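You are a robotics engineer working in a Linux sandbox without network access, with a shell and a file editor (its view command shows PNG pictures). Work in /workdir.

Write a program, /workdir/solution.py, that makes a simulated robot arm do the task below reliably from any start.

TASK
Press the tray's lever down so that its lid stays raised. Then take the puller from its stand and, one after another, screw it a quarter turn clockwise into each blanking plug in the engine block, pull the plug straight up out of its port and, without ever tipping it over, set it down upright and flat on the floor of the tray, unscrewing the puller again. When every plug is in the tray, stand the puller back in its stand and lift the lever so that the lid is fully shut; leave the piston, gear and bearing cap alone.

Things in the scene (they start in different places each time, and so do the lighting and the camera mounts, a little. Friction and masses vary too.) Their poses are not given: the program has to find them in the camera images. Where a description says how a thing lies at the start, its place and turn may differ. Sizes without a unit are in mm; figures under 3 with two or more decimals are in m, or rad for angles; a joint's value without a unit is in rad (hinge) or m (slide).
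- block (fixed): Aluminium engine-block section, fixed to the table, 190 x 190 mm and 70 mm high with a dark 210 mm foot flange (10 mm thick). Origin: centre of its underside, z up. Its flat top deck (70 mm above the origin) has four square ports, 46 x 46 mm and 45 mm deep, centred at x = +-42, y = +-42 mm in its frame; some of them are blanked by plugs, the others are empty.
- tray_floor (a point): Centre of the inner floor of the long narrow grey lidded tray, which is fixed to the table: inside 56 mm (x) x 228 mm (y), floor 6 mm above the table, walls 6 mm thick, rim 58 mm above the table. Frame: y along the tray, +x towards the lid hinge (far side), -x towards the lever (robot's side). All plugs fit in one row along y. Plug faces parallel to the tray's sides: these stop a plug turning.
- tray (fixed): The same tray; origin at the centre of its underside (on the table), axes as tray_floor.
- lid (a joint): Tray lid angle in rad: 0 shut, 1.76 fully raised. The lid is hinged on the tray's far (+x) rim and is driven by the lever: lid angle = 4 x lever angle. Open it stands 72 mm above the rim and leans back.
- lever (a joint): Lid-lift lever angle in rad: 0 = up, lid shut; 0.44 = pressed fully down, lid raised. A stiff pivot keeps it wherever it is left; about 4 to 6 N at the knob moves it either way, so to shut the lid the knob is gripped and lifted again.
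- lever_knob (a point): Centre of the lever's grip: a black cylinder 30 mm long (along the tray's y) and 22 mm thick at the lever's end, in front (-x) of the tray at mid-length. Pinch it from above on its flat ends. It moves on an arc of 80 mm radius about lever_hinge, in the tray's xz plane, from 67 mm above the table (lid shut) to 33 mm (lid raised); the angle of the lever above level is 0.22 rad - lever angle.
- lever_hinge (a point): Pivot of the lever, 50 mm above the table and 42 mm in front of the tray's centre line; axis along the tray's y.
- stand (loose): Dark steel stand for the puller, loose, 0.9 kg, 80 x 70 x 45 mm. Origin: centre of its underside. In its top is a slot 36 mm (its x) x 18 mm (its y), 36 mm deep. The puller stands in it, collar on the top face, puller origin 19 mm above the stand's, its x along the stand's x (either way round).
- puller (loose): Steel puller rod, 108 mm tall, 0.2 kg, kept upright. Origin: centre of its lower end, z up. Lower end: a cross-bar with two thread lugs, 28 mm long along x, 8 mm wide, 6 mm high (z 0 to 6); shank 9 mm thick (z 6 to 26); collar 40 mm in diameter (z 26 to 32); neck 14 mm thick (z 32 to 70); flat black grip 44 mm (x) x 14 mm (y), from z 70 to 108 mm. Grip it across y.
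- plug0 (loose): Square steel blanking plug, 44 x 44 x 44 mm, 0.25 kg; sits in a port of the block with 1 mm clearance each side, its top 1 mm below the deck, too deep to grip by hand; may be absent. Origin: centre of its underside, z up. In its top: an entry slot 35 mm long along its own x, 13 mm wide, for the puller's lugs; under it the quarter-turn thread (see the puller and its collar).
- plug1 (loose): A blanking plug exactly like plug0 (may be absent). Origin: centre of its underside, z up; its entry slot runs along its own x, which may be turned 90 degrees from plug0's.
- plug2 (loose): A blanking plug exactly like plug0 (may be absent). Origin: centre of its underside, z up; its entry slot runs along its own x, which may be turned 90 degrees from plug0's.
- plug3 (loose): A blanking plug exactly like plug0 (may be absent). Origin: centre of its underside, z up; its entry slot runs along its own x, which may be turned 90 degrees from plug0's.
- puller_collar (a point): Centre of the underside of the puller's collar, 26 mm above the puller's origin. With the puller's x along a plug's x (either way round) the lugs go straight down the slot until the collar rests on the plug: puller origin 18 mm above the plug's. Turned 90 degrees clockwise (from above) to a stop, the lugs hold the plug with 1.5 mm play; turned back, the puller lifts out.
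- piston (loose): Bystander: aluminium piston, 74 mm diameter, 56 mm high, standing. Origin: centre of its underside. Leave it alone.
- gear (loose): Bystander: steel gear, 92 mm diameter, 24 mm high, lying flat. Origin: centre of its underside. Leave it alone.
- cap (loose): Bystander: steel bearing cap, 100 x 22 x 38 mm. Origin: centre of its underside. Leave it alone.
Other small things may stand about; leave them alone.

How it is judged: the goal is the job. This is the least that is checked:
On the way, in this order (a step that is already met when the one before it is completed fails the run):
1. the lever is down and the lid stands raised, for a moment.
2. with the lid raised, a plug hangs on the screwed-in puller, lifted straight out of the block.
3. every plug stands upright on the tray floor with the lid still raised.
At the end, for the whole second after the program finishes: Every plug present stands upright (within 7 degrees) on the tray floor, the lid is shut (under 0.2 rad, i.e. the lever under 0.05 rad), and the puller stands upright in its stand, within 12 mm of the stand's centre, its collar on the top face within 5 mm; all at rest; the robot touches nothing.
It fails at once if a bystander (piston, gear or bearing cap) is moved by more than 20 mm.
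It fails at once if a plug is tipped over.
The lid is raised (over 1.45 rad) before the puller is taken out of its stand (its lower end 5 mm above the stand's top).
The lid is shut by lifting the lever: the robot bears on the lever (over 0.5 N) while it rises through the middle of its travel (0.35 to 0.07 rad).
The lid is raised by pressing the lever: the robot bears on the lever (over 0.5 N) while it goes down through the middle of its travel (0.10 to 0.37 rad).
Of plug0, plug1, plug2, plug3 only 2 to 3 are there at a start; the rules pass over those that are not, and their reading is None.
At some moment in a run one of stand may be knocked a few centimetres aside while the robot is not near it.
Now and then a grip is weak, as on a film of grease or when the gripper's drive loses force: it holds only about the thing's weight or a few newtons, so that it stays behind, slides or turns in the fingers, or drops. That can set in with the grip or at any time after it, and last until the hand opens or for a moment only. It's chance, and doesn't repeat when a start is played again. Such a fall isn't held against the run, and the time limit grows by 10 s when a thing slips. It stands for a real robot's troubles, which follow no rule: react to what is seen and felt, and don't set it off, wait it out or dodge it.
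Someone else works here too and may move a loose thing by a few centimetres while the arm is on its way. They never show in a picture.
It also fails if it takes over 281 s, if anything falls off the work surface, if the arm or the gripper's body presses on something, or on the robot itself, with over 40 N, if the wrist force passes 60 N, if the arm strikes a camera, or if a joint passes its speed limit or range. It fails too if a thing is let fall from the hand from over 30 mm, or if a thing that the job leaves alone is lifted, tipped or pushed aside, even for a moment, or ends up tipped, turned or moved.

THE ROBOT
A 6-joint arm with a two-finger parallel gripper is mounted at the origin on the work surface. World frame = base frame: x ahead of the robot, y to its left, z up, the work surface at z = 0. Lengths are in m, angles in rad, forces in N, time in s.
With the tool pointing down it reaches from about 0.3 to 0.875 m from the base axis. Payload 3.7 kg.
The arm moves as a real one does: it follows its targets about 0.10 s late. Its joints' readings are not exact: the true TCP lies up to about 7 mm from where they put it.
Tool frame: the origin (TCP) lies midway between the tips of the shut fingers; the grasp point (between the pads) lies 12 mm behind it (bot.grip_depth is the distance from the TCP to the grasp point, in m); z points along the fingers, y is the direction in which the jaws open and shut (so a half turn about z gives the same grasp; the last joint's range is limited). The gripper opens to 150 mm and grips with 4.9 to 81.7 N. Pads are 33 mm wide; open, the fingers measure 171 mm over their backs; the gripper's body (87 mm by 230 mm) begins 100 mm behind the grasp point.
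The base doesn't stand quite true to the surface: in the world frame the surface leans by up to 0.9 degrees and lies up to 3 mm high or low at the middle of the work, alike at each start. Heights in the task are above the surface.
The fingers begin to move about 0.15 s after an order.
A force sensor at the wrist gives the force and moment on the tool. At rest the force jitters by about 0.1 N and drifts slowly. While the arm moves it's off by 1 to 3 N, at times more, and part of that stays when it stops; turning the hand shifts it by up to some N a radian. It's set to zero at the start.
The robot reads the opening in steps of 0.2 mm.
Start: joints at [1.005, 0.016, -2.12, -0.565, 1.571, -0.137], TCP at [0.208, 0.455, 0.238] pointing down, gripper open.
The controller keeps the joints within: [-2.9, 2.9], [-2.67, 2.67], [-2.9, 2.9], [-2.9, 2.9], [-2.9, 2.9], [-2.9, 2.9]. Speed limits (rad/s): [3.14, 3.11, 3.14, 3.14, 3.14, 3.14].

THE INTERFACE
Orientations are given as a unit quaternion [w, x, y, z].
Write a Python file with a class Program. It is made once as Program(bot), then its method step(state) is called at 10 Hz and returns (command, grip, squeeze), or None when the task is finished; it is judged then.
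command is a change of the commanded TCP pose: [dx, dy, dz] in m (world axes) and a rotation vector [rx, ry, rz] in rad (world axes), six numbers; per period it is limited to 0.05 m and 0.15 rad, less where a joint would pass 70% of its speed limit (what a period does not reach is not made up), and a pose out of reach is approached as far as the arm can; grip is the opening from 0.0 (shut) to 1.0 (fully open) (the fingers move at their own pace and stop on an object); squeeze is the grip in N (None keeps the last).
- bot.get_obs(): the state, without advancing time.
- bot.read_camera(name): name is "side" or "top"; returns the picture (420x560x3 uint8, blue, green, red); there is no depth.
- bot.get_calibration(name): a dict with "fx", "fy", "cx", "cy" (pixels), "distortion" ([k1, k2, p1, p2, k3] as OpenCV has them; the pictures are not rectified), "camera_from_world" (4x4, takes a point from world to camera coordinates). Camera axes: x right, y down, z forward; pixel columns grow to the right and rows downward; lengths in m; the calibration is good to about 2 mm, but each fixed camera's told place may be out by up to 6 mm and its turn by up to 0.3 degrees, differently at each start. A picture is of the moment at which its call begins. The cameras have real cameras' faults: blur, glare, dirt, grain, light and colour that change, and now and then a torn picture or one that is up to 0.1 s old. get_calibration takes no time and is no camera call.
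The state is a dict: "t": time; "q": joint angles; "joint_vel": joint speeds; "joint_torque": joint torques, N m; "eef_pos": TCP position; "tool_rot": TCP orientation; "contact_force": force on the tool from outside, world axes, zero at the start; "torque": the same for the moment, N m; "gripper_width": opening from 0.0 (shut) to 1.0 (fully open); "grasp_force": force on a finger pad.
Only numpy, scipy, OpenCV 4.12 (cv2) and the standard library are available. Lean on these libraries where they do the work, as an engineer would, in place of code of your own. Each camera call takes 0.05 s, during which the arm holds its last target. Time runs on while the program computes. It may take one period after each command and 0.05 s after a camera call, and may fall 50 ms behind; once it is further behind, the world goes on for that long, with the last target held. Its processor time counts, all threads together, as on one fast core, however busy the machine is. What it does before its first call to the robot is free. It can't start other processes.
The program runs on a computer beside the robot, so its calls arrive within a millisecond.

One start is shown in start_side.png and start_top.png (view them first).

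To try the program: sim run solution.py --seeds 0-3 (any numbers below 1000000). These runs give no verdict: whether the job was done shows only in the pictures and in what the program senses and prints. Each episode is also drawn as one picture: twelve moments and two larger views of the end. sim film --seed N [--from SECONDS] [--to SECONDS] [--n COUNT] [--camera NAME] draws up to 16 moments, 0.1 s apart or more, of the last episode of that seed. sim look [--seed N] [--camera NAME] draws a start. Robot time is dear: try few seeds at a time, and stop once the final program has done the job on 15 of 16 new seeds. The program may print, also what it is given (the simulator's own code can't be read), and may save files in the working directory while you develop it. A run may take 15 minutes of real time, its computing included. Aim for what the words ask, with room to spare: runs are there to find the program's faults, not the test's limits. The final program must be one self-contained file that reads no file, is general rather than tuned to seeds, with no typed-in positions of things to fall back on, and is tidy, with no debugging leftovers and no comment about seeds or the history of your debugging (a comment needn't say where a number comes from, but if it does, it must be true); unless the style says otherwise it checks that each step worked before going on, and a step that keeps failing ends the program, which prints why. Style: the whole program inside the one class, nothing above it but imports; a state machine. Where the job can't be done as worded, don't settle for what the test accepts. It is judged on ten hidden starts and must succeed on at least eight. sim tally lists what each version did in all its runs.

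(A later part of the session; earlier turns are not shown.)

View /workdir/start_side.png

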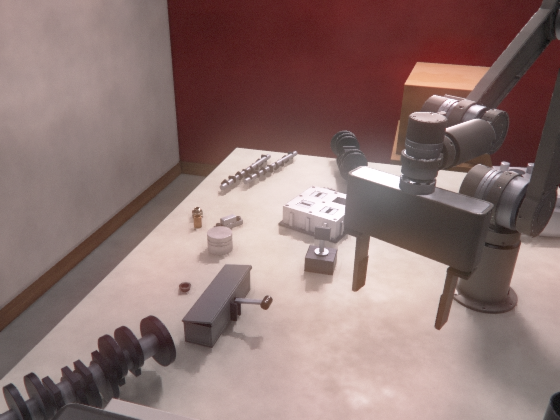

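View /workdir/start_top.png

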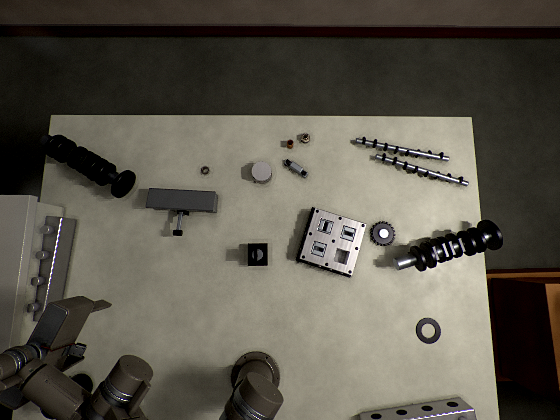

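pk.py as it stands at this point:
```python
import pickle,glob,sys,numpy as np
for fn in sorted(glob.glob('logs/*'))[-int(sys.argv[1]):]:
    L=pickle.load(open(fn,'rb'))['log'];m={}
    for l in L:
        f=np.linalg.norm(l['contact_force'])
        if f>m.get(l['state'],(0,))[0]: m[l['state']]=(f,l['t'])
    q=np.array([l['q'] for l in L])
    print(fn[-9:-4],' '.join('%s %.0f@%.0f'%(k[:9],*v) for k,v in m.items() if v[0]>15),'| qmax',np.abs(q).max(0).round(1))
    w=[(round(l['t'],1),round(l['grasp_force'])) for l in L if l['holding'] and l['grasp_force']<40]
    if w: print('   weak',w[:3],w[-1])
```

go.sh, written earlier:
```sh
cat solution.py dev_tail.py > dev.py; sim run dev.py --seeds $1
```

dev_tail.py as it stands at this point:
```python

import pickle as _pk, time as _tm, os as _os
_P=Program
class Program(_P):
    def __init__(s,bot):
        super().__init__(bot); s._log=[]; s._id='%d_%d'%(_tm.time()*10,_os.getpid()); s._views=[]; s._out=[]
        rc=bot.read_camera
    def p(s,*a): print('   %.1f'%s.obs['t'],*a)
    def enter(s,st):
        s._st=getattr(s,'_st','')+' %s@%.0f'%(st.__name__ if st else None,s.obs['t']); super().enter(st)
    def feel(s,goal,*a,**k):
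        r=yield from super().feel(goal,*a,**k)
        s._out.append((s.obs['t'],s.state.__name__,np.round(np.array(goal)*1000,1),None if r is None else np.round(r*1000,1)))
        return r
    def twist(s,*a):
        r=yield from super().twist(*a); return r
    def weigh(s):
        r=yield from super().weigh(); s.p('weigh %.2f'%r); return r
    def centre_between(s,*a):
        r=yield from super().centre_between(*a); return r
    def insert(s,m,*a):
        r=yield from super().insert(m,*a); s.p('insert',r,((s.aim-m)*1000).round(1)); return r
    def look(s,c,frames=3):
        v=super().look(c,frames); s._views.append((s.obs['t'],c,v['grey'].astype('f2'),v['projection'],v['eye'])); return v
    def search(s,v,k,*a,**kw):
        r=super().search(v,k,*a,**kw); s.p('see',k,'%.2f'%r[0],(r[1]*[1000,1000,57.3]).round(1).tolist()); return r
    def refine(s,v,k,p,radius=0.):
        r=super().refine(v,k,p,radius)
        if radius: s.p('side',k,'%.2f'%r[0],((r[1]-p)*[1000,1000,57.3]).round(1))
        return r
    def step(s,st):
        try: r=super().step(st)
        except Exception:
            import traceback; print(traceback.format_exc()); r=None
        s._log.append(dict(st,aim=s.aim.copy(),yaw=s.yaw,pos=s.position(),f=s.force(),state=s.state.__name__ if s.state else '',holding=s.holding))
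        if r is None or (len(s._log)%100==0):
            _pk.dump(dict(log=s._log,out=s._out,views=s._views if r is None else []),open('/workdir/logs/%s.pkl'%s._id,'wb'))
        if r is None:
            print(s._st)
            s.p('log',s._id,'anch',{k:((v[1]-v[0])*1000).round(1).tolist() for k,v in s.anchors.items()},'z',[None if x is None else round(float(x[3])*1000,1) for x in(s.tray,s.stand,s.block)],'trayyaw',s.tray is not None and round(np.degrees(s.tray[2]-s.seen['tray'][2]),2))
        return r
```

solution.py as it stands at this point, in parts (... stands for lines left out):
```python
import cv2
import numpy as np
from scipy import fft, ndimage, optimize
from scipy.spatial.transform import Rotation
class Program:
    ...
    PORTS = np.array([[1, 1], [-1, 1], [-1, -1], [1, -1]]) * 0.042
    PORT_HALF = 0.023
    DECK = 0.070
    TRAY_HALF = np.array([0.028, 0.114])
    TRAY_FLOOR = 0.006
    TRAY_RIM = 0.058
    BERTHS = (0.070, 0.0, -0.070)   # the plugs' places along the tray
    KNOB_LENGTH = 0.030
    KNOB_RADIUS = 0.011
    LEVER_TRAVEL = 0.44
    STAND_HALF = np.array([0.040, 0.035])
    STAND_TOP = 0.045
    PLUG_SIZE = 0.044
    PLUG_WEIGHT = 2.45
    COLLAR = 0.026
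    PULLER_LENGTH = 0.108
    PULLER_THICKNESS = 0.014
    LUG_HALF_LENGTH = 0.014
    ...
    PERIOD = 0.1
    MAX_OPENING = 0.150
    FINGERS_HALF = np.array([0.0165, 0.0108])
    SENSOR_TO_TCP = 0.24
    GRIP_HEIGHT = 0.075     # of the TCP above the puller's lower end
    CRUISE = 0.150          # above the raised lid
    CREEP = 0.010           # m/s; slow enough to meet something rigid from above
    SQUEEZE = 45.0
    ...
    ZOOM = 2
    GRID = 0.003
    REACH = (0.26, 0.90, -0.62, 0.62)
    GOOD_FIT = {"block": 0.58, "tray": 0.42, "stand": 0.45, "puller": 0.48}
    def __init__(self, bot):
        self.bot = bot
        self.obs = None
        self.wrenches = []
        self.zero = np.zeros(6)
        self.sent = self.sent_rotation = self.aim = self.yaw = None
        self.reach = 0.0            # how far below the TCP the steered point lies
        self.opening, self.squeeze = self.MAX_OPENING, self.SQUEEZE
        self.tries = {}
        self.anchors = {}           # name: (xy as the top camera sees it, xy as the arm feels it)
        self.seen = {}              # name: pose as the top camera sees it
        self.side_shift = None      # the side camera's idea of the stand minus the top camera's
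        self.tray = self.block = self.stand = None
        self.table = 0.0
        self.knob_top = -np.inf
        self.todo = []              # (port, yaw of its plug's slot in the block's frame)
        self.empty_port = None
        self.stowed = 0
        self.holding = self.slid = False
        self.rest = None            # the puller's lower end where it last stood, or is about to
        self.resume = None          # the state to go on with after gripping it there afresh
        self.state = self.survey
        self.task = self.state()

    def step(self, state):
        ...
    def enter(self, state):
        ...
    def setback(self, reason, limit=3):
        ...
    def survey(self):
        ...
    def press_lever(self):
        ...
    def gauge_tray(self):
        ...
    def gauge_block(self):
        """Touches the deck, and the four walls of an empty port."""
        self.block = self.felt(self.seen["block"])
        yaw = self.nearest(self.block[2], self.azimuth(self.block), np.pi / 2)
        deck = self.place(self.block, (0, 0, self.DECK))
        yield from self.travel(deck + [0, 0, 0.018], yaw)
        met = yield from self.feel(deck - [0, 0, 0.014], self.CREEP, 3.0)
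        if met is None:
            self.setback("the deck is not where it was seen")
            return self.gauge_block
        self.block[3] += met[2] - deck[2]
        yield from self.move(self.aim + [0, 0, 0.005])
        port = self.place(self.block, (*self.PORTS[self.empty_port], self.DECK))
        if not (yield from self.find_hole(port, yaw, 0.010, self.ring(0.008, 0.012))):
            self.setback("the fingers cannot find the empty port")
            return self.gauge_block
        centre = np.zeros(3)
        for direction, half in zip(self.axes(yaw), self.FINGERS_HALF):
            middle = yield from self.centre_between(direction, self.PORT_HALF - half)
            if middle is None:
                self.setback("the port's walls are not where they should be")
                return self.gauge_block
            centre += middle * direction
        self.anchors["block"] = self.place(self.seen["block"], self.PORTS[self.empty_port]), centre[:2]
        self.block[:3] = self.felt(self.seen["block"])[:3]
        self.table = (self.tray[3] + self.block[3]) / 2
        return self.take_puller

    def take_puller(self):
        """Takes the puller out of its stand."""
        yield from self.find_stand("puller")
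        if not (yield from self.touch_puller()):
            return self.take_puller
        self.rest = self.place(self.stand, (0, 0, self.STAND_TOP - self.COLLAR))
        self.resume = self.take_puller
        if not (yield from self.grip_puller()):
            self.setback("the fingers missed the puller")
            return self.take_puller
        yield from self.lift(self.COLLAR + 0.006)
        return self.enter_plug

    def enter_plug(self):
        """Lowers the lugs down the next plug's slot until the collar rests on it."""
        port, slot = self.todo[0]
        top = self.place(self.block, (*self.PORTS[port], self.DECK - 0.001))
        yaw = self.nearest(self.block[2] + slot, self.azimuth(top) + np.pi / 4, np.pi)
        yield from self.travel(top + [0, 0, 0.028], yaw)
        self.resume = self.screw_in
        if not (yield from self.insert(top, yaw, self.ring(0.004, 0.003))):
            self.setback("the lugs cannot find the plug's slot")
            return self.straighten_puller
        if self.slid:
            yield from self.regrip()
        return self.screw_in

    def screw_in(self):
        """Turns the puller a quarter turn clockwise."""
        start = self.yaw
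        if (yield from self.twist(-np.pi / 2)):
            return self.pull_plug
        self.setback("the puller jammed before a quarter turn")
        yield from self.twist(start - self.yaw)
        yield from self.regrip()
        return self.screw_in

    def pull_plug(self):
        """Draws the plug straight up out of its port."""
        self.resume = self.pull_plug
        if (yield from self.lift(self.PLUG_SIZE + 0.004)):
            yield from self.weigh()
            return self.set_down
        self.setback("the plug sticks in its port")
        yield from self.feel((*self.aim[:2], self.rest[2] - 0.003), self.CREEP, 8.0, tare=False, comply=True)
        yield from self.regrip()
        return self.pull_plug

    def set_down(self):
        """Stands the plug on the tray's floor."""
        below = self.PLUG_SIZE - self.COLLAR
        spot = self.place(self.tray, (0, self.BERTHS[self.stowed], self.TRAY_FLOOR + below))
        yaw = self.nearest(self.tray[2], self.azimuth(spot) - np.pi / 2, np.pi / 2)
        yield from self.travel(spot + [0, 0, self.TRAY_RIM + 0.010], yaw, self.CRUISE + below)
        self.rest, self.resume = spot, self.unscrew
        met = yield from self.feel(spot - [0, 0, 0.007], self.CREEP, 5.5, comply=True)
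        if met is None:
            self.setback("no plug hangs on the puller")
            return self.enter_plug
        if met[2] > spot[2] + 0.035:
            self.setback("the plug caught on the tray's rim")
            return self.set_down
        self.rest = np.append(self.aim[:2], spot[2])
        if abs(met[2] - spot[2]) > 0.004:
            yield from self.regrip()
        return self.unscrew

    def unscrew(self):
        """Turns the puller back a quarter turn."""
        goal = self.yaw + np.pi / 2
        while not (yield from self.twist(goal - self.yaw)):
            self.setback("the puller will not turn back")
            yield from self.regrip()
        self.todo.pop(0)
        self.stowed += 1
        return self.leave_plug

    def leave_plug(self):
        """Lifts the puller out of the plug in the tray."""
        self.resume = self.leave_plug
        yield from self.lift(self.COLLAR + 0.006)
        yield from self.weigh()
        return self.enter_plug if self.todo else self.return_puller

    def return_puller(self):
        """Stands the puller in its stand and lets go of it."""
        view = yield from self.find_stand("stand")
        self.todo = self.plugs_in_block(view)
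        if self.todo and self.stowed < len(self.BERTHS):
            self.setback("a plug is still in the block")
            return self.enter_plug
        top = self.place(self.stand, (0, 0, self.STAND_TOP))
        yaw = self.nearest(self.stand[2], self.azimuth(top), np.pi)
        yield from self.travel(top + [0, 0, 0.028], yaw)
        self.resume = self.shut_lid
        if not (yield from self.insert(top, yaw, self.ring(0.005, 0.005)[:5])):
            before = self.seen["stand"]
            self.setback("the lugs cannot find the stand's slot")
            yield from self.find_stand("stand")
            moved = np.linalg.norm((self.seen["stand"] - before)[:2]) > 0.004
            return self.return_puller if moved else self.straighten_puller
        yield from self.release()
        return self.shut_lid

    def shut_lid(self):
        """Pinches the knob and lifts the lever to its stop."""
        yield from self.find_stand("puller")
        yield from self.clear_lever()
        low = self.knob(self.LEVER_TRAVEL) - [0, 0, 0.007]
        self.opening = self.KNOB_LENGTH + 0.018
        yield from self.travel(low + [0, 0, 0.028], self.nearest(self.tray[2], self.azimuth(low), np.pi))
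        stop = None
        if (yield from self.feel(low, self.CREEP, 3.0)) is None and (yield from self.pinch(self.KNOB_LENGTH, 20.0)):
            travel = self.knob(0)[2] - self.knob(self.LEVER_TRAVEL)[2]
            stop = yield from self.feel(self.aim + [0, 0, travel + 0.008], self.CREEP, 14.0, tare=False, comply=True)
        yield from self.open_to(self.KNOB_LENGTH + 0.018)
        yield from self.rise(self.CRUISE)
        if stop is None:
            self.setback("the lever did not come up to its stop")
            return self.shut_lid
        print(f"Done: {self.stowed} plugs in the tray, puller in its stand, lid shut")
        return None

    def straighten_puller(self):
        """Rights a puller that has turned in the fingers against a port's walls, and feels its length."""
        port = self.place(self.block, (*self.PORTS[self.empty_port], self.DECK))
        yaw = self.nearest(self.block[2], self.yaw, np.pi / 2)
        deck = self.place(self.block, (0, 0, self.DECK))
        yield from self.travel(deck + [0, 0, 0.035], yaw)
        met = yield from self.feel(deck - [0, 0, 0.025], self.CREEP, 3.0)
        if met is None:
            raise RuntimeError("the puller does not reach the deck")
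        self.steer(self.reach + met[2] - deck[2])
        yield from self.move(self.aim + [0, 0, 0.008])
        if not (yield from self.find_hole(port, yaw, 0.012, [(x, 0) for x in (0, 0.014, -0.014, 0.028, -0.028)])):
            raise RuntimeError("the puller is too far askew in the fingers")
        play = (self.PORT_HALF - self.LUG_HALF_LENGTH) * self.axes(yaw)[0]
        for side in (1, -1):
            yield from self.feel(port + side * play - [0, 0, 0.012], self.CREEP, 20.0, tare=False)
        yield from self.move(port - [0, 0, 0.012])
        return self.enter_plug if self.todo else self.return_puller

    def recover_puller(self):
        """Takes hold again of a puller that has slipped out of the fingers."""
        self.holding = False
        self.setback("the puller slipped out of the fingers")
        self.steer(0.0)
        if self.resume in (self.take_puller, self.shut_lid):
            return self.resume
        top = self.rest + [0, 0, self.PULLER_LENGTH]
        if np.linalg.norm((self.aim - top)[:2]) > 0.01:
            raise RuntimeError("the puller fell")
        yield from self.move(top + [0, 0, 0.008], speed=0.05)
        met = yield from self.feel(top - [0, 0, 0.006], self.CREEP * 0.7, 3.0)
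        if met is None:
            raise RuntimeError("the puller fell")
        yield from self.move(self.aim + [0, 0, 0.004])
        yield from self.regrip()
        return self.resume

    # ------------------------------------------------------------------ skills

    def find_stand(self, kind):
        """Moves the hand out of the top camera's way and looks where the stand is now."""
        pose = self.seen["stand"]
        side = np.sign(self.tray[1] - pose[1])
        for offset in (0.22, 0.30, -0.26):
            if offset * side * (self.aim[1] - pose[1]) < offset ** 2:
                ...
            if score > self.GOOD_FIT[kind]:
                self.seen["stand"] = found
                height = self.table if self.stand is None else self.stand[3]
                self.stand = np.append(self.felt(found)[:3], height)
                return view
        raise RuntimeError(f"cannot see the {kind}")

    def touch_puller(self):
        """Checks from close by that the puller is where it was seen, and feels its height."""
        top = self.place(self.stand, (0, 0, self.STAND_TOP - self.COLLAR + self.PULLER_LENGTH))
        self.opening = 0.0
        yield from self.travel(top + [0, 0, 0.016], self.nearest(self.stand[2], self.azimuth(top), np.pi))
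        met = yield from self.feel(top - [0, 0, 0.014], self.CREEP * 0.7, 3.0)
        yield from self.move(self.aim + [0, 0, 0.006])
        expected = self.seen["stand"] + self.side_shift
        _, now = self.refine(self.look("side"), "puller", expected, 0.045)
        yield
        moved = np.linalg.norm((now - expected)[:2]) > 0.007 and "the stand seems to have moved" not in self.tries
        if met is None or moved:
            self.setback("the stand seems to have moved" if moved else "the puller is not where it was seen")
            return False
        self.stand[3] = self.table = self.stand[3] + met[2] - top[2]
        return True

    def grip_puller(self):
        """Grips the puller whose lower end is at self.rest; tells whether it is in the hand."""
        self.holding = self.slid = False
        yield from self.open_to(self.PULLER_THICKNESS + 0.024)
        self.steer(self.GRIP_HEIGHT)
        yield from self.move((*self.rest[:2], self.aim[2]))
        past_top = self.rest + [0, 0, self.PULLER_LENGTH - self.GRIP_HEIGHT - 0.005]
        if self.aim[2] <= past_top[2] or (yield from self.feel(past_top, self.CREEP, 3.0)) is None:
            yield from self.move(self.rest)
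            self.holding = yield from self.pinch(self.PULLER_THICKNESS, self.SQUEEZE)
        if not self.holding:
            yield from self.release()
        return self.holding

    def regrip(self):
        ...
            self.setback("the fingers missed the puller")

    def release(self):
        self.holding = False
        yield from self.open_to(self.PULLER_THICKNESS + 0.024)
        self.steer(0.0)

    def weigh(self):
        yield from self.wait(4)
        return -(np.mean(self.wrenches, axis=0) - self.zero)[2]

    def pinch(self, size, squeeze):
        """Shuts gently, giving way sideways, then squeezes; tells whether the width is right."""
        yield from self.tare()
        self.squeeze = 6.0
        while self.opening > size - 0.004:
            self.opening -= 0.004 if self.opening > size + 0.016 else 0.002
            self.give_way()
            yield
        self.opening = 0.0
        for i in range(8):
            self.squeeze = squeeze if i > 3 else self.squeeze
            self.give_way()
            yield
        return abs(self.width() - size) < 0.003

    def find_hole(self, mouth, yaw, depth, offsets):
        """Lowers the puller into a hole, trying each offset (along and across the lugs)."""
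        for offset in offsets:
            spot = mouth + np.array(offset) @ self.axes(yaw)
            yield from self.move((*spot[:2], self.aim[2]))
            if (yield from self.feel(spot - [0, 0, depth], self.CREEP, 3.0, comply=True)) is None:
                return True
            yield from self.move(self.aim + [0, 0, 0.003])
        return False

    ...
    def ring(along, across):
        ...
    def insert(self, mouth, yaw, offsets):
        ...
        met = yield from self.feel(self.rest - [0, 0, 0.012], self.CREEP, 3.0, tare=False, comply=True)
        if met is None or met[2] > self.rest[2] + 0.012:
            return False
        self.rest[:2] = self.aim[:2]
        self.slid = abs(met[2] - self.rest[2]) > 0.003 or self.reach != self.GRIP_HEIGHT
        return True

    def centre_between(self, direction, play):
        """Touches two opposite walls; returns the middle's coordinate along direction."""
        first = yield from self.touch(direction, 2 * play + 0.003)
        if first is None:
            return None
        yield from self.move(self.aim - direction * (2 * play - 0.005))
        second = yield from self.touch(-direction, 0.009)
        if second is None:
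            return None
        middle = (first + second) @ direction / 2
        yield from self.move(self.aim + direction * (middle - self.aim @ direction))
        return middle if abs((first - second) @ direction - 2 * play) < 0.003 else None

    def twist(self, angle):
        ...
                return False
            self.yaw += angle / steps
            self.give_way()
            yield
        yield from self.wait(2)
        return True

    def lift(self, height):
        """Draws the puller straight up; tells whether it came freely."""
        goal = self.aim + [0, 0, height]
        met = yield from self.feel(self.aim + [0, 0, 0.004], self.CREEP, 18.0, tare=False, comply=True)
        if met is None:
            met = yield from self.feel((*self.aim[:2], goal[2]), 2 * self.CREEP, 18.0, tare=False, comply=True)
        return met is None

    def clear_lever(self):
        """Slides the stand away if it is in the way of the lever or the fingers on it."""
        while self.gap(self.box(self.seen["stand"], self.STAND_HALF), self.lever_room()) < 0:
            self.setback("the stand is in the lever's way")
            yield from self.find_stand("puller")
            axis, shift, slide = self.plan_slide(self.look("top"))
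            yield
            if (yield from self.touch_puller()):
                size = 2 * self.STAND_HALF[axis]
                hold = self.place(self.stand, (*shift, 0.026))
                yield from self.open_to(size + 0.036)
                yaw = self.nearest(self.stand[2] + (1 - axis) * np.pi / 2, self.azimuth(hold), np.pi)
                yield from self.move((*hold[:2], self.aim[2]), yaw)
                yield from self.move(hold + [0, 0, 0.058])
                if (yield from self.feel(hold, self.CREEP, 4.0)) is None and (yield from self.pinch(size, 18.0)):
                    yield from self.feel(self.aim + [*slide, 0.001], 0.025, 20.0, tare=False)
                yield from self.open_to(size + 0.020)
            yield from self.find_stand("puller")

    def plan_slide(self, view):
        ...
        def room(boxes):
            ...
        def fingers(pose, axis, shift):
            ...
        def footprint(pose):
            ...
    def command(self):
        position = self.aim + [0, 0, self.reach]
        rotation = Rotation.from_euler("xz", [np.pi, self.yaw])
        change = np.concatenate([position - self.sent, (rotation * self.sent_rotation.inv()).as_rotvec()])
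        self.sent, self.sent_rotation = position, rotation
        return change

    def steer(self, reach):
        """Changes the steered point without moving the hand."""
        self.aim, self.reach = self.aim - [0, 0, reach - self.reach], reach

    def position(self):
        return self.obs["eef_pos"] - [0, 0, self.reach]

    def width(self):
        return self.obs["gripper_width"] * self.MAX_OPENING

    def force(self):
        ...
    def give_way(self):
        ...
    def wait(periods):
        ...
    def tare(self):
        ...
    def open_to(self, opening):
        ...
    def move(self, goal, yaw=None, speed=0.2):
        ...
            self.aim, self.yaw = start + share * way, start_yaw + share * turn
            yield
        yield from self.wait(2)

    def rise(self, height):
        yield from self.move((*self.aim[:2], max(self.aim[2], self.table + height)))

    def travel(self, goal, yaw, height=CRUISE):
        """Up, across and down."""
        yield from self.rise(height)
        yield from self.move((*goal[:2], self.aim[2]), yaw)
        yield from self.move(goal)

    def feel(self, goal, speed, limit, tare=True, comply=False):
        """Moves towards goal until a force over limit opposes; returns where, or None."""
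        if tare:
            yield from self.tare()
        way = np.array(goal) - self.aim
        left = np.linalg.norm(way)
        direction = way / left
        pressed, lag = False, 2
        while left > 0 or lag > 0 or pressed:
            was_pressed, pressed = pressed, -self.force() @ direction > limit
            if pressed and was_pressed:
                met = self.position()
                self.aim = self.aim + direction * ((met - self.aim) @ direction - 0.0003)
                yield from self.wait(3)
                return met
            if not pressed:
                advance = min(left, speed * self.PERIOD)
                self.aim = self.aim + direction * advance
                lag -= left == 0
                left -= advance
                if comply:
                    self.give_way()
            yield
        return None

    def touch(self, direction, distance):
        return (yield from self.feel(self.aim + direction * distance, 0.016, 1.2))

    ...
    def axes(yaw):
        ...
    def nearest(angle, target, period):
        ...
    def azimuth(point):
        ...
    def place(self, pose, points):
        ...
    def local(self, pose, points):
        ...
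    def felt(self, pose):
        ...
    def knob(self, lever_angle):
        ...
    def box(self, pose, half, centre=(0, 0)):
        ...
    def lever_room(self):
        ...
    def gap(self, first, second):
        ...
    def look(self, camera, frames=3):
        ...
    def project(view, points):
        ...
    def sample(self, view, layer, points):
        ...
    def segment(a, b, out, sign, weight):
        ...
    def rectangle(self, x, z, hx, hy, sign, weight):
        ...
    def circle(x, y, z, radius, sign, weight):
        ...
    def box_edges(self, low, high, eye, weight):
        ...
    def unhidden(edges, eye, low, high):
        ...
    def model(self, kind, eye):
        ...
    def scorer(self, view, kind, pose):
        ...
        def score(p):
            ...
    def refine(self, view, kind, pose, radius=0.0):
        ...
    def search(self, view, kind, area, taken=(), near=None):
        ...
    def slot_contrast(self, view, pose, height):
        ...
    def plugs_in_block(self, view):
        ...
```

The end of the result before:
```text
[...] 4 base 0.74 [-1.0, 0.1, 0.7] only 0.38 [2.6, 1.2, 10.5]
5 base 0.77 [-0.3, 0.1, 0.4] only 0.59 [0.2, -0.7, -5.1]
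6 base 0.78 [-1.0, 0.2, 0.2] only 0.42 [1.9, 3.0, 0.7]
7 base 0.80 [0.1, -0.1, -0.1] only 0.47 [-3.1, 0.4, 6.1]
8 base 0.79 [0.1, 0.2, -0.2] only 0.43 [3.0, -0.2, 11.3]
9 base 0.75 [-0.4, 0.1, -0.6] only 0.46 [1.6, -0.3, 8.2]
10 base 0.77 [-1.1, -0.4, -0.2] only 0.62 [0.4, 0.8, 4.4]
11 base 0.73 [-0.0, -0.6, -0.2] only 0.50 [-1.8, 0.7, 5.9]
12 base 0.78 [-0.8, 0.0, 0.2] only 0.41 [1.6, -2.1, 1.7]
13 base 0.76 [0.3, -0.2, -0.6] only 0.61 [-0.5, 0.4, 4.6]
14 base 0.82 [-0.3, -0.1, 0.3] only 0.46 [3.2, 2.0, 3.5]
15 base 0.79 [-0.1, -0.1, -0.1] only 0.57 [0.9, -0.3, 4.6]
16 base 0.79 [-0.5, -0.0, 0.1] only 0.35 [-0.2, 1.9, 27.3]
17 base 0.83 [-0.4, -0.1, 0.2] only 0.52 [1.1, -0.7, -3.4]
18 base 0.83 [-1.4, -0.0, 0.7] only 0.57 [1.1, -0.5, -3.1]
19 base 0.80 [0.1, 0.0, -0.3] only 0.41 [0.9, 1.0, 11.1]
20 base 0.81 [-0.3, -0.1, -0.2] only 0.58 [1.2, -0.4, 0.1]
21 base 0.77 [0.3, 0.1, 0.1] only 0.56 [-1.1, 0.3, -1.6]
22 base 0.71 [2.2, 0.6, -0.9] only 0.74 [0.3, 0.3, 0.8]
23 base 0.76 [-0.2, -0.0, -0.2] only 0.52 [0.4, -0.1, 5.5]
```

```bash
cd /workdir; python3 - <<'E'
s=open('solution.py').read()
def cut(a,b,new):
    global s
    i=s.index(a);j=s.index(b,i);s=s[:i]+new+s[j:]
def rep(x,y):
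    global s
    assert s.count(x)==1,(s.count(x),x)
    s=s.replace(x,y)
cut("    def enter_plug(self):","    def shut_lid(self):",'''    def enter_plug(self):
        """Lowers the lugs down the next plug's slot until the collar rests on it."""
        port, slot = self.todo[0]
        top = self.place(self.block, (*self.PORTS[port], self.DECK - 0.001))
        yaw = self.nearest(self.block[2] + slot, self.azimuth(top) + np.pi / 4, np.pi)
        yield from self.travel(top + [0, 0, 0.028], yaw)
        self.resume = self.screw_in
        if not (yield from self.insert(top, self.ring(0.004, 0.003))):
            self.setback("the lugs cannot find the plug's slot")
            return self.straighten_puller
        return self.screw_in

    def screw_in(self):
        """Turns the puller a quarter turn clockwise."""
        if self.grip_in_doubt():
            yield from self.regrip()
        start = self.yaw
        if (yield from self.twist(-np.pi / 2)):
            return self.pull_plug
        self.setback("the puller jammed before a quarter turn")
        yield from self.twist(start - self.yaw)
        yield from self.regrip()
        return self.screw_in

    def pull_plug(self):
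        """Draws the plug straight up out of its port, and weighs it."""
        self.resume = self.pull_plug
        if self.grip_in_doubt():
            yield from self.regrip()
        if (yield from self.lift(self.PLUG_SIZE + 0.004)) and (yield from self.weight_gained()) > 0.4 * self.PLUG_WEIGHT:
            return self.set_down
        self.setback("the plug did not come out with the puller")
        met = yield from self.lower_to_rest(8.0)
        if met is not None and met[2] > self.rest[2] + self.COLLAR - 0.004:
            return self.enter_plug
        yield from self.regrip()
        return self.pull_plug

    def set_down(self):
        """Stands the plug on the tray's floor."""
        below = self.PLUG_SIZE - self.COLLAR
        spot = self.place(self.tray, (0, self.BERTHS[self.stowed], self.TRAY_FLOOR + below))
        yaw = self.nearest(self.tray[2], self.azimuth(spot) - np.pi / 2, np.pi / 2)
        yield from self.travel(spot + [0, 0, self.TRAY_RIM + 0.010], yaw, self.CRUISE + below)
        self.rest, self.resume = spot, self.unscrew
        for shift in (0, 0.005, -0.005):
            yield from self.move((*(spot + shift * self.axes(self.tray[2])[0])[:2], self.aim[2]))
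            yield from self.tare()
            self.unladen = self.zero[2]
            met = yield from self.lower_to_rest(5.5)
            if met is None:
                self.setback("no plug hangs on the puller")
                return self.enter_plug
            if met[2] < spot[2] + 0.035:
                self.rest[:2] = self.aim[:2]
                self.slid = abs(met[2] - spot[2]) > 0.004
                return self.unscrew
            yield from self.move(self.aim + [0, 0, 0.006])
        raise RuntimeError("the plug keeps catching on the tray's rim")

    def unscrew(self):
        """Turns the puller back a quarter turn."""
        if self.grip_in_doubt():
            yield from self.regrip()
        goal = self.yaw + np.pi / 2
        while not (yield from self.twist(goal - self.yaw)):
            self.setback("the puller will not turn back")
            yield from self.regrip()
        self.todo.pop(0)
        self.stowed += 1
        return self.leave_plug

    def leave_plug(self):
        """Lifts the puller out of the plug, checking by weight that the plug stays."""
        self.resume = self.leave_plug
        if self.grip_in_doubt():
            yield from self.regrip()
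        if (yield from self.lift(0.005)) and (yield from self.weight_gained()) < -0.4 * self.PLUG_WEIGHT:
            yield from self.lift(self.COLLAR)
            return self.enter_plug if self.todo else self.return_puller
        self.setback("the plug still hangs on the puller")
        yield from self.lower_to_rest(8.0)
        yield from self.twist(0.15)
        return self.leave_plug

    def return_puller(self):
        """Stands the puller in its stand and lets go of it."""
        self.todo = self.plugs_in_block((yield from self.find_stand("stand")))
        if self.todo and self.stowed < len(self.BERTHS):
            self.setback("a plug is still in the block")
            return self.enter_plug
        top = self.place(self.stand, (0, 0, self.STAND_TOP))
        yield from self.travel(top + [0, 0, 0.028], self.nearest(self.stand[2], self.azimuth(top), np.pi))
        if not (yield from self.stand_stayed("stand")):
            return self.return_puller
        self.resume = self.shut_lid
        if not (yield from self.insert(top, self.ring(0.005, 0.005)[:5])):
            before = self.seen["stand"]
            self.setback("the lugs cannot find the stand's slot")
            yield from self.find_stand("stand")
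            moved = np.linalg.norm((self.seen["stand"] - before)[:2]) > 0.004
            return self.return_puller if moved else self.straighten_puller
        yield from self.release()
        return self.shut_lid

''')
cut("    def touch_puller(self):","    def grip_puller(self):",'''    def stand_stayed(self, kind):
        """Checks with the side camera, the hand close by, that the stand is where it was seen."""
        pose = self.seen["stand"]
        if self.doubted is not None and np.linalg.norm((pose - self.doubted)[:2]) < 0.003:
            return True     # the top camera has overruled the side camera about this place
        _, now = self.refine(self.look("side"), kind, pose + self.side_shift, 0.054)
        yield
        if np.linalg.norm((now - pose - self.side_shift)[:2]) < 0.008:
            return True
        self.doubted = pose
        self.setback("the stand seems to have moved", 5)
        return False

    def touch_puller(self):
        """Feels the top of the puller in its stand; tells whether it is there."""
        top = self.place(self.stand, (0, 0, self.STAND_TOP - self.COLLAR + self.PULLER_LENGTH))
        self.opening = 0.0
        yield from self.travel(top + [0, 0, 0.016], self.nearest(self.stand[2], self.azimuth(top), np.pi))
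        met = yield from self.feel(top - [0, 0, 0.014], 0.8 * self.CREEP, 3.0)
        if met is None:
            self.setback("the puller is not in its stand")
            return False
        self.stand[3] += met[2] - top[2]
        yield from self.move(self.aim + [0, 0, 0.005])
        return (yield from self.stand_stayed("puller"))

''')
cut("    def weigh(self):","    def pinch(",'''    def grip_in_doubt(self):
        return self.slid or self.obs["grasp_force"] < 0.7 * self.squeeze

    def weight_gained(self):
        yield from self.wait(3)
        return self.unladen - np.mean(self.wrenches, axis=0)[2]

''')
cut("    def find_hole(","    def centre_between(",'''    def find_hole(self, mouth, depth, offsets):
        """Lowers the steered point into a hole, trying each offset along the tool's x and y."""
        for offset in offsets:
            spot = mouth + np.array(offset) @ self.axes(self.yaw)
            yield from self.move((*spot[:2], self.aim[2]))
            if (yield from self.feel(spot - [0, 0, depth], self.CREEP, 3.0, comply=True)) is None:
                return offset
            yield from self.move(self.aim + [0, 0, 0.003])
        return None

    @staticmethod
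    def ring(along, across):
        steps = (0, 0), (1, 0), (-1, 0), (0, 1), (0, -1), (1, 1), (-1, 1), (1, -1), (-1, -1)
        return np.array(steps) * (along, across)

    def insert(self, mouth, offsets):
        """Lowers the puller into a slot until its collar rests; tells whether it got there."""
        offset = yield from self.find_hole(mouth, 0.008, offsets)
        if offset is None:
            return False
        self.steer(self.reach, self.skew - offset[0])
        self.unladen = self.zero[2]
        self.rest = np.append(self.aim[:2], mouth[2] - self.COLLAR)
        met = yield from self.lower_to_rest(3.0)
        if met is None or met[2] > self.rest[2] + 0.012:
            return False
        self.rest[:2] = self.aim[:2]
        self.slid = abs(met[2] - self.rest[2]) > 0.003 or self.reach != self.GRIP_HEIGHT
        return True

    def lower_to_rest(self, limit):
        return (yield from self.feel((*self.aim[:2], self.rest[2] - 0.010), self.CREEP, limit, tare=False, comply=True))

''')
cut("    def lift(self, height):","    def clear_lever(",'''    def lift(self, height):
        """Draws the puller straight up; tells whether it came freely."""
        met = yield from self.feel(self.aim + [0, 0, height], 1.8 * self.CREEP, 15.0, tare=False, comply=True)
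        return met is None

''')
rep("if not (yield from self.find_hole(port, yaw, 0.010, self.ring(0.008, 0.012))):","if (yield from self.find_hole(port, 0.010, self.ring(0.008, 0.012))) is None:")
rep("if not (yield from self.find_hole(port, yaw, 0.012, [(x, 0) for x in (0, 0.014, -0.014, 0.028, -0.028)])):","if (yield from self.find_hole(port, 0.012, [(x, 0) for x in (0, 0.014, -0.014, 0.028, -0.028)])) is None:")
rep("self.aim + [0, 0, self.reach]","self.aim - self.offset()")
rep('self.obs["eef_pos"] - [0, 0, self.reach]','self.obs["eef_pos"] + self.offset()')
cut("    def steer(self, reach):","    def position(",'''    def offset(self):
        """From the TCP to the steered point."""
        return self.skew * self.axes(self.yaw)[0] - [0, 0, self.reach]

    def steer(self, reach, skew=0.0):
        """Changes the steered point without moving the hand."""
        tcp = self.aim - self.offset()
        self.reach, self.skew = reach, skew
        self.aim = tcp + self.offset()

''')
rep("        self.reach = 0.0            # how far below the TCP the steered point lies\n","        self.reach = self.skew = 0.0    # the steered point: below the TCP, and along the tool's x\n")
rep("        self.stowed = 0\n","        self.stowed = 0\n        self.unladen = 0.0          # the vertical force that weights are counted from\n        self.doubted = None         # the stand's pose when the side camera last disagreed\n")
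rep("""            was_pressed, pressed = pressed, -self.force() @ direction > limit
            if pressed and was_pressed:
""","""            push = -self.force() @ direction
            was_pressed, pressed = pressed, push > limit
            if pressed and (was_pressed or push > limit + 5.0):
""")
rep("distance, 0.016, 1.2)","distance, 0.013, 1.2)")
rep("        self.table = (self.tray[3] + self.block[3]) / 2\n","        self.table = (self.tray[3] + self.block[3]) / 2\n")
open('solution.py','w').write(s)
s=open('dev_tail.py').read()
s=s.replace("def weigh(s):\n        r=yield from super().weigh()","def weight_gained(s):\n        r=yield from super().weight_gained()")
s=s.replace("((r[1]-p)*[1000,1000,57.3]).round(1))","((r[1]-p)*[1000,1000,57.3]).round(1).tolist())")
s=s.replace("s.p('insert',r,((s.aim-m)*1000).round(1))","s.p('insert',r,((s.aim-m)*1000).round(1).tolist(),s.skew)")
s=s.replace("s.p('see',k,","k not in('block','tray') and s.obs['t']>0 and s.p('see',k,")
s=s.replace("s.p('weigh %.2f'%r)","s._w=getattr(s,'_w',[])+[round(float(r),1)]").replace("print(s._st)","print(s._st,getattr(s,'_w',''))")
open('dev_tail.py','w').write(s)
E
time sh go.sh 6-9; python3 pk.py 4
```

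```text
seed 6: ran (161.24 s, 1.49 s of it while the program computed)
  peaks (forces smoothed over 0.04 s; joint_speed as a share of its limit): {'wrist_N': 27.81, 'joint_speed': 0.47}; upsets: ['stand knocked at 8.6 s']
  printed:
       1.1 side puller 0.51 [2.4, 0.9, -0.4]
       48.0 see puller 0.73 [519.3, 158.5, -3.9]
       53.4 side puller 0.46 [-0.8, -0.6, 0.7]
       71.4 insert True [0.0, 0.0, -26.7] 0.0
       109.6 insert True [0.1, 0.5, -25.0] 0.0
       134.7 see stand 0.81 [518.3, 158.0, -3.9]
       137.4 side stand 0.44 [0.4, -0.3, 0.8]
       144.0 insert True [0.0, 0.0, -24.9] 0.0
       146.6 see puller 0.72 [518.9, 158.4, -4.0]
    Done: 2 plugs in the tray, puller in its stand, lid shut
     press_lever@1 gauge_tray@11 gauge_block@25 take_puller@44 enter_plug@61 screw_in@71 pull_plug@77 set_down@80 unscrew@93 leave_plug@95 enter_plug@98 screw_in@110 pull_plug@112 set_down@115 unscrew@128 leave_plug@130 return_puller@133 shut_lid@144 None@160 [2.6, -1.9, 2.8, -2.1]
       159.9 log 17992208877_21763 anch {'tray': [-0.8, 0.9], 'block': [-1.9, 6.4]} z [-4.2, -2.7, -1.9] trayyaw -0.26
seed 7: ran (154.02 s, 1.57 s of it while the program computed)
  peaks (forces smoothed over 0.04 s; joint_speed as a share of its limit): {'wrist_N': 26.52, 'joint_speed': 0.52}; upsets: ['stand knocked at 13.7 s']
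  printed:
       1.0 side puller 0.63 [5.7, 2.7, 1.8]
       47.3 see puller 0.70 [429.9, -2.7, -16.7]
       53.0 side puller 0.62 [0.1, 0.2, 0.1]
       70.3 insert True [0.0, 0.0, -25.8] 0.0
       104.0 insert True [0.0, 0.0, -26.0] 0.0
       127.4 see stand 0.79 [429.8, -2.8, -16.5]
       130.4 side stand 0.66 [0.1, -0.7, -0.4]
       137.2 insert True [0.0, 0.0, -25.6] 0.0
       139.8 see puller 0.71 [428.8, -2.3, -16.2]
    Done: 2 plugs in the tray, puller in its stand, lid shut
     press_lever@1 gauge_tray@11 gauge_block@26 take_puller@44 enter_plug@60 screw_in@70 pull_plug@73 set_down@76 unscrew@88 leave_plug@91 enter_plug@93 screw_in@104 pull_plug@106 set_down@110 unscrew@121 leave_plug@124 return_puller@126 shut_lid@138 None@153 [2.5, -1.9, 2.8, -2.1]
       152.7 log 17992208877_21765 anch {'tray': [-2.1, 1.3], 'block': [-2.4, 6.3]} z [-3.5, -2.7, -1.6] trayyaw -0.57
seed 8: ran (155.63 s, 1.38 s of it while the program computed)
  peaks (forces smoothed over 0.04 s; joint_speed as a share of its limit): {'wrist_N': 25.69, 'joint_speed': 0.57}; upsets: ['stand knocked at 27.4 s']
  printed:
       1.1 side puller 0.65 [-3.1, -10.1, 0.9]
       48.8 see puller 0.70 [496.4, 64.4, -6.2]
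       54.3 side puller 0.54 [-0.3, -1.0, -1.3]
       71.6 insert True [0.0, 0.0, -25.5] 0.0
       104.8 insert True [0.0, 0.0, -25.8] 0.0
       129.1 see stand 0.79 [496.3, 64.3, -6.3]
       131.8 side stand 0.54 [-0.1, -2.7, -1.7]
       138.4 insert True [0.0, 0.0, -25.5] 0.0
       141.0 see puller 0.70 [496.4, 64.5, -6.2]
    Done: 2 plugs in the tray, puller in its stand, lid shut
     press_lever@1 gauge_tray@11 gauge_block@26 take_puller@45 enter_plug@62 screw_in@72 pull_plug@74 set_down@77 unscrew@89 leave_plug@92 enter_plug@94 screw_in@105 pull_plug@107 set_down@111 unscrew@122 leave_plug@124 return_puller@127 shut_lid@139 None@154 [2.7, -2.3, 2.6, -2.4]
       154.3 log 17992208878_21767 anch {'tray': [-6.3, 2.0], 'block': [-2.8, 7.9]} z [-3.2, -2.4, -1.8] trayyaw 0.17
seed 9: ran (195.18 s, 1.33 s of it while the program computed)
  peaks (forces smoothed over 0.04 s; joint_speed as a share of its limit): {'wrist_N': 29.4, 'joint_speed': 0.59}; upsets: ['stand knocked at 46.0 s']
  printed:
       1.1 side puller 0.65 [-7.7, 16.7, 0.3]
       49.5 see puller 0.71 [544.3, 69.0, 4.8]
       54.9 side puller 0.66 [1.0, 0.7, 0.8]
       72.4 insert True [0.0, 0.0, -25.7] 0.0
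       108.3 insert True [0.0, 0.0, -25.8] 0.0
       143.8 insert True [0.0, 0.0, -25.4] 0.0
       168.7 see stand 0.75 [544.6, 69.5, 4.7]
       171.4 side stand 0.70 [0.9, -0.3, 1.0]
       177.9 insert True [0.0, 0.0, -25.4] 0.0
       180.5 see puller 0.70 [544.9, 69.6, 5.2]
    Done: 3 plugs in the tray, puller in its stand, lid shut
     press_lever@1 gauge_tray@11 gauge_block@26 take_puller@45 enter_plug@62 screw_in@72 pull_plug@75 set_down@78 unscrew@91 leave_plug@94 enter_plug@96 screw_in@108 pull_plug@111 set_down@114 unscrew@127 leave_plug@129 enter_plug@132 screw_in@144 pull_plug@146 set_down@149 unscrew@162 leave_plug@165 return_puller@167 shut_lid@178 None@194 [2.8, -2.4, 2.7, -2.0, 2.7, -2.2]
       193.9 log 17992208877_21769 anch {'tray': [-13.5, -3.9], 'block': [-8.9, 2.3]} z [-4.0, -2.3, -2.1] trayyaw -0.39
seed 6 drawn, picture: /workdir/pics/film_36_6.png
seed 7 drawn, picture: /workdir/pics/film_36_7.png
seed 8 drawn, picture: /workdir/pics/film_36_8.png
seed 9 drawn, picture: /workdir/pics/film_36_9.png
4 run
21763 press_lev 23@10 gauge_blo 21@33 enter_plu 15@109 set_down 16@92 return_pu 16@144 shut_lid 28@158 | qmax [1.  0.7 2.4 1.4 1.6 2.1]
   weak [(58.7, 30), (58.8, 30), (58.9, 30)] (71.3, 30)
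21765 press_lev 23@11 gauge_blo 22@33 return_pu 27@137 shut_lid 27@151 | qmax [1.  0.7 2.6 1.3 1.6 2. ]
21769 press_lev 23@10 gauge_blo 28@34 enter_plu 19@108 set_down 17@162 return_pu 16@178 shut_lid 28@192 | qmax [1.  0.7 2.3 1.4 1.6 2.3]
21767 press_lev 25@11 gauge_blo 21@34 enter_plu 20@105 return_pu 20@138 shut_lid 26@153 | qmax [1.  0.7 2.4 1.4 1.6 2.1]

real	4m57.126s
user	0m0.065s
sys	0m0.041s
```

```bash
cd /workdir; python3 - <<'E'
s=open('solution.py').read()
def cut(a,b,new):
    global s
    i=s.index(a);j=s.index(b,i);s=s[:i]+new+s[j:]
def rep(x,y):
    global s
    assert s.count(x)==1,(s.count(x),x)
    s=s.replace(x,y)
cut("    def take_puller(self):","    def screw_in(self):",'''    def take_puller(self):
        """Grips the puller in its stand."""
        yield from self.find_stand("puller")
        if not (yield from self.touch_puller()):
            return self.take_puller
        self.rest = self.place(self.stand, (0, 0, self.STAND_TOP - self.COLLAR))
        if (yield from self.grip_puller()):
            return self.draw_puller
        self.setback("the fingers missed the puller")
        return self.take_puller

    def draw_puller(self):
        """Lifts the puller out of its stand."""
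        self.resume = self.draw_puller
        yield from self.secure_grip()
        if (yield from self.lift(self.COLLAR + 0.006)):
            return self.enter_plug
        self.setback("the puller sticks in its stand")
        yield from self.lower_to_rest(8.0)
        yield from self.release()
        return self.take_puller

    def enter_plug(self):
        """Lowers the lugs down the next plug's slot until the collar rests on it."""
        port, slot = self.todo[0]
        top = self.place(self.block, (*self.PORTS[port], self.DECK - 0.001))
        yield from self.cross(top, self.nearest(self.block[2] + slot, self.azimuth(top) + np.pi / 4, np.pi))
        self.rest, self.resume = top - [0, 0, self.COLLAR], self.screw_in
        yield from self.move(top + [0, 0, 0.028])
        if (yield from self.insert(self.ring(0.004, 0.003))):
            return self.screw_in
        self.setback("the lugs cannot find the plug's slot")
        return self.straighten_puller

''')
s=s.replace("""        if self.grip_in_doubt():
            yield from self.regrip()
""","        yield from self.secure_grip()\n")
rep('''        yield from self.travel(spot + [0, 0, self.TRAY_RIM + 0.010], yaw, self.CRUISE + below)
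        self.rest, self.resume = spot, self.unscrew
''','''        yield from self.cross(spot, yaw, self.CRUISE + below)
        self.rest, self.resume = spot.copy(), self.unscrew
        yield from self.move(spot + [0, 0, self.TRAY_RIM + 0.010])
''')
cut("        self.todo = self.plugs_in_block((yield","            before = self.seen",'''        view, block = (yield from self.find_stand("stand")), self.seen["block"]
        if self.stowed < len(self.BERTHS) and self.scorer(view, "block", block)(block) > self.GOOD_FIT["block"]:
            self.todo = self.plugs_in_block(view)
        if self.todo:
            self.setback("a plug is still in the block")
            return self.enter_plug
        top = self.place(self.stand, (0, 0, self.STAND_TOP))
        yield from self.cross(top, self.nearest(self.stand[2], self.azimuth(top), np.pi))
        self.rest, self.resume = top - [0, 0, self.COLLAR], self.shut_lid
        yield from self.move(top + [0, 0, 0.028])
        if not (yield from self.stand_stayed("stand")):
            return self.return_puller
        if not (yield from self.insert(self.ring(0.005, 0.005)[:5])):
''')
cut("    def recover_puller(self):","    # ------------------------------------------------------------------ skills",'''    def recover_puller(self):
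        """Feels for a puller that has slipped out of the fingers, and grips it again if it stands."""
        self.holding = False
        self.setback("the puller slipped out of the fingers", 4)
        self.steer(0.0)
        top = self.rest + [0, 0, self.PULLER_LENGTH]
        perch = self.PLUG_SIZE + 0.005 if self.resume == self.pull_plug else 0.004   # a plug may land on the deck
        met = None
        if np.linalg.norm((self.aim - top)[:2]) < 0.02:
            yield from self.move((*top[:2], min(self.aim[2] + 0.004, top[2] + self.PLUG_SIZE + 0.015)))
            met = yield from self.feel(top - [0, 0, 0.006], 0.8 * self.CREEP, 3.0)
        if met is None or met[2] > top[2] + perch:
            yield from self.rise(self.CRUISE)
            raise RuntimeError("the puller has fallen and does not stand where it can be gripped")
        self.rest[2] = met[2] - self.PULLER_LENGTH
        yield from self.move(self.aim + [0, 0, 0.004])
        if self.resume != self.shut_lid:
            yield from self.regrip()
        return self.resume

''')
cut("    def grip_in_doubt(self):","    def weight_gained(",'''    def secure_grip(self):
        """Grips the resting puller afresh if it has slid or the pads' force has dropped."""
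        for _ in range(2):
            if self.slid or self.obs["grasp_force"] < 0.9 * self.squeeze:
                print(f"{self.obs['t']:.0f} s: the grip on the puller is unsound; gripping afresh")
                yield from self.regrip()

''')
cut("    def insert(self","    def lower_to_rest(",'''    def insert(self, offsets):
        """Lowers the puller into the slot at self.rest; tells whether its collar came to rest."""
        offset = yield from self.find_hole(self.rest + [0, 0, self.COLLAR], 0.008, offsets)
        if offset is None:
            return False
        self.steer(self.reach, self.skew - offset[0])
        self.unladen = self.zero[2]
        met = yield from self.lower_to_rest(3.0)
        if met is None or met[2] > self.rest[2] + 0.012:
            return False
        self.rest[:2] = self.aim[:2]
        self.slid = abs(met[2] - self.rest[2]) > 0.003 or self.reach != self.GRIP_HEIGHT
        return True

''')
cut("    def travel(self","    def feel(",'''    def cross(self, goal, yaw, height=CRUISE):
        """Up, and across to above goal."""
        yield from self.rise(height)
        yield from self.move((*goal[:2], self.aim[2]), yaw)

    def travel(self, goal, yaw):
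        yield from self.cross(goal, yaw)
        yield from self.move(goal)

''')
rep("""self.setback("the stand is in the lever's way")""","""self.setback("the stand is in the lever's way", 4)""")
open('solution.py','w').write(s)
E
cat > inject_tail.py <<'E'

_Q=Program
class Program(_Q):
    """Fault injection: lets go for a few periods at chosen moments."""
    def step(s,st):
        r=super().step(st)
        if r is None: return r
        d=s.__dict__.setdefault('_d',{}); name=s.state.__name__
        def once(key,cond,n,w):
            if cond and key not in d: d[key]=[n,w]; s.p('INJECT',key)
        z=s.aim[2]-(s.rest[2] if s.rest is not None else 0)
        PLAN
        for v in d.values():
            if v[0]>0: v[0]-=1; return r[0],v[1]/.15,r[2]
        return r
E
python3 - <<'E'
t=open('/workdir/inject_tail.py').read();b=open('/workdir/solution.py').read()+open('/workdir/dev_tail.py').read()
A="""once('pull',name=='pull_plug' and s.holding and z>.008,18,.017)
        once('tray',name=='set_down' and s.resume==s.unscrew and s.stowed==0 and z<.025,5,.017)
        once('pull2',name=='pull_plug' and s.stowed==1 and s.holding and z>.002,7,.017)
        once('lever',name=='shut_lid' and s.opening==0 and st['grasp_force']>15 and .045<s.aim[2]<.06,25,.034)"""
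B="""if name=='enter_plug' and s.stowed==1 and 'skew' not in d and s.resume==s.screw_in:
            d['skew']=[0,0]; s.p('INJECT skew'); s.skew=0.0; s.task=(lambda:(yield from s.fake()))()
        once('leave',name=='leave_plug' and s.holding and z>.012,14,.017)
        once('stand',name=='return_puller' and s.resume==s.shut_lid and s.holding and z<.02,5,.017)"""
F='''    def fake(s):
        # turn the puller in the fingers by pushing its end against a port's wall
        port=s.place(s.block,(*s.PORTS[s.empty_port],s.DECK)); yaw=s.nearest(s.block[2],s.yaw,np.pi/2)
        yield from s.travel(port+[0,0,.02],yaw); yield from s.feel(port-[0,0,.012],.01,4.)
        r=yield from s.feel(s.aim+s.axes(yaw)[0]*.021,.01,25.); s.p('pushed',r,s.force())
        yield from s.move(port-[0,0,.012]+s.axes(yaw)[0]*.012)
        return s.enter_plug
'''
open('/workdir/injA.py','w').write(b+t.replace('PLAN',A))
open('/workdir/injB.py','w').write(b+t.replace('PLAN',B)+F)
E
(sim run injA.py --seeds 7 > a.txt &  sim run injB.py --seeds 8 > b.txt; wait); cat a.txt b.txt; python3 pk.py 2
```

```text
seed 7: ran (71.36 s, 0.76 s of it while the program computed)
  peaks (forces smoothed over 0.04 s; joint_speed as a share of its limit): {'wrist_N': 24.34, 'joint_speed': 0.45}; upsets: ['stand knocked at 13.7 s']
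  printed:
       1.0 side puller 0.63 [5.7, 2.7, 1.6]
       47.3 see puller 0.70 [429.8, -2.7, -16.4]
       52.8 side puller 0.62 [0.1, 0.2, -0.0]
    Traceback (most recent call last):
      File "/workdir/injA.py", line 963, in step
        try: r=super().step(st)
               ~~~~~~~~~~~~^^^^
      File "/workdir/injA.py", line 89, in step
        next(self.task)
        ~~~~^^^^^^^^^^^
      File "/workdir/injA.py", line 234, in enter_plug
        if (yield from self.insert(self.ring(0.004, 0.003))):
            ^^^^^^^^^^^^^^^^^^^^^^^^^^^^^^^^^^^^^^^^^^^^^^^
      File "/workdir/injA.py", line 953, in insert
        r=yield from super().insert(m,*a); s.p('insert',r,((s.aim-m)*1000).round(1).tolist(),s.skew); return r
                                                            ~~~~~^~
    ValueError: operands could not be broadcast together with shapes (3,) (9,2) 
    
     press_lever@1 gauge_tray@11 gauge_block@26 take_puller@44 draw_puller@58 enter_plug@60 
       70.1 log 17992212505_27571 anch {'tray': [-2.1, 1.3], 'block': [-2.4, 6.3]} z [-3.5, -2.7, -1.6] trayyaw -0.57
seed 7 drawn, picture: /workdir/pics/film_38_7.png
1 run
seed 8: ran (72.88 s, 0.98 s of it while the program computed)
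  peaks (forces smoothed over 0.04 s; joint_speed as a share of its limit): {'wrist_N': 23.89, 'joint_speed': 0.46}; upsets: ['stand knocked at 27.4 s']
  printed:
       1.1 side puller 0.65 [-3.1, -10.1, 0.9]
       48.8 see puller 0.70 [496.4, 64.4, -6.2]
       54.3 side puller 0.53 [-0.4, -0.6, -0.9]
    Traceback (most recent call last):
      File "/workdir/injB.py", line 963, in step
        try: r=super().step(st)
               ~~~~~~~~~~~~^^^^
      File "/workdir/injB.py", line 89, in step
        next(self.task)
        ~~~~^^^^^^^^^^^
      File "/workdir/injB.py", line 234, in enter_plug
        if (yield from self.insert(self.ring(0.004, 0.003))):
            ^^^^^^^^^^^^^^^^^^^^^^^^^^^^^^^^^^^^^^^^^^^^^^^
      File "/workdir/injB.py", line 953, in insert
        r=yield from super().insert(m,*a); s.p('insert',r,((s.aim-m)*1000).round(1).tolist(),s.skew); return r
                                                            ~~~~~^~
    ValueError: operands could not be broadcast together with shapes (3,) (9,2) 
    
     press_lever@1 gauge_tray@11 gauge_block@26 take_puller@45 draw_puller@60 enter_plug@62 
       71.6 log 17992212505_27570 anch {'tray': [-6.3, 2.0], 'block': [-2.8, 7.9]} z [-3.2, -2.4, -1.8] trayyaw 0.17
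seed 8 drawn, picture: /workdir/pics/film_37_8.png
1 run
27570 press_lev 25@11 gauge_blo 21@34 | qmax [1.  0.7 2.4 1.3 1.6 1.5]
27571 press_lev 23@11 gauge_blo 20@33 | qmax [1.  0.7 2.6 1.3 1.6 1.4]
```

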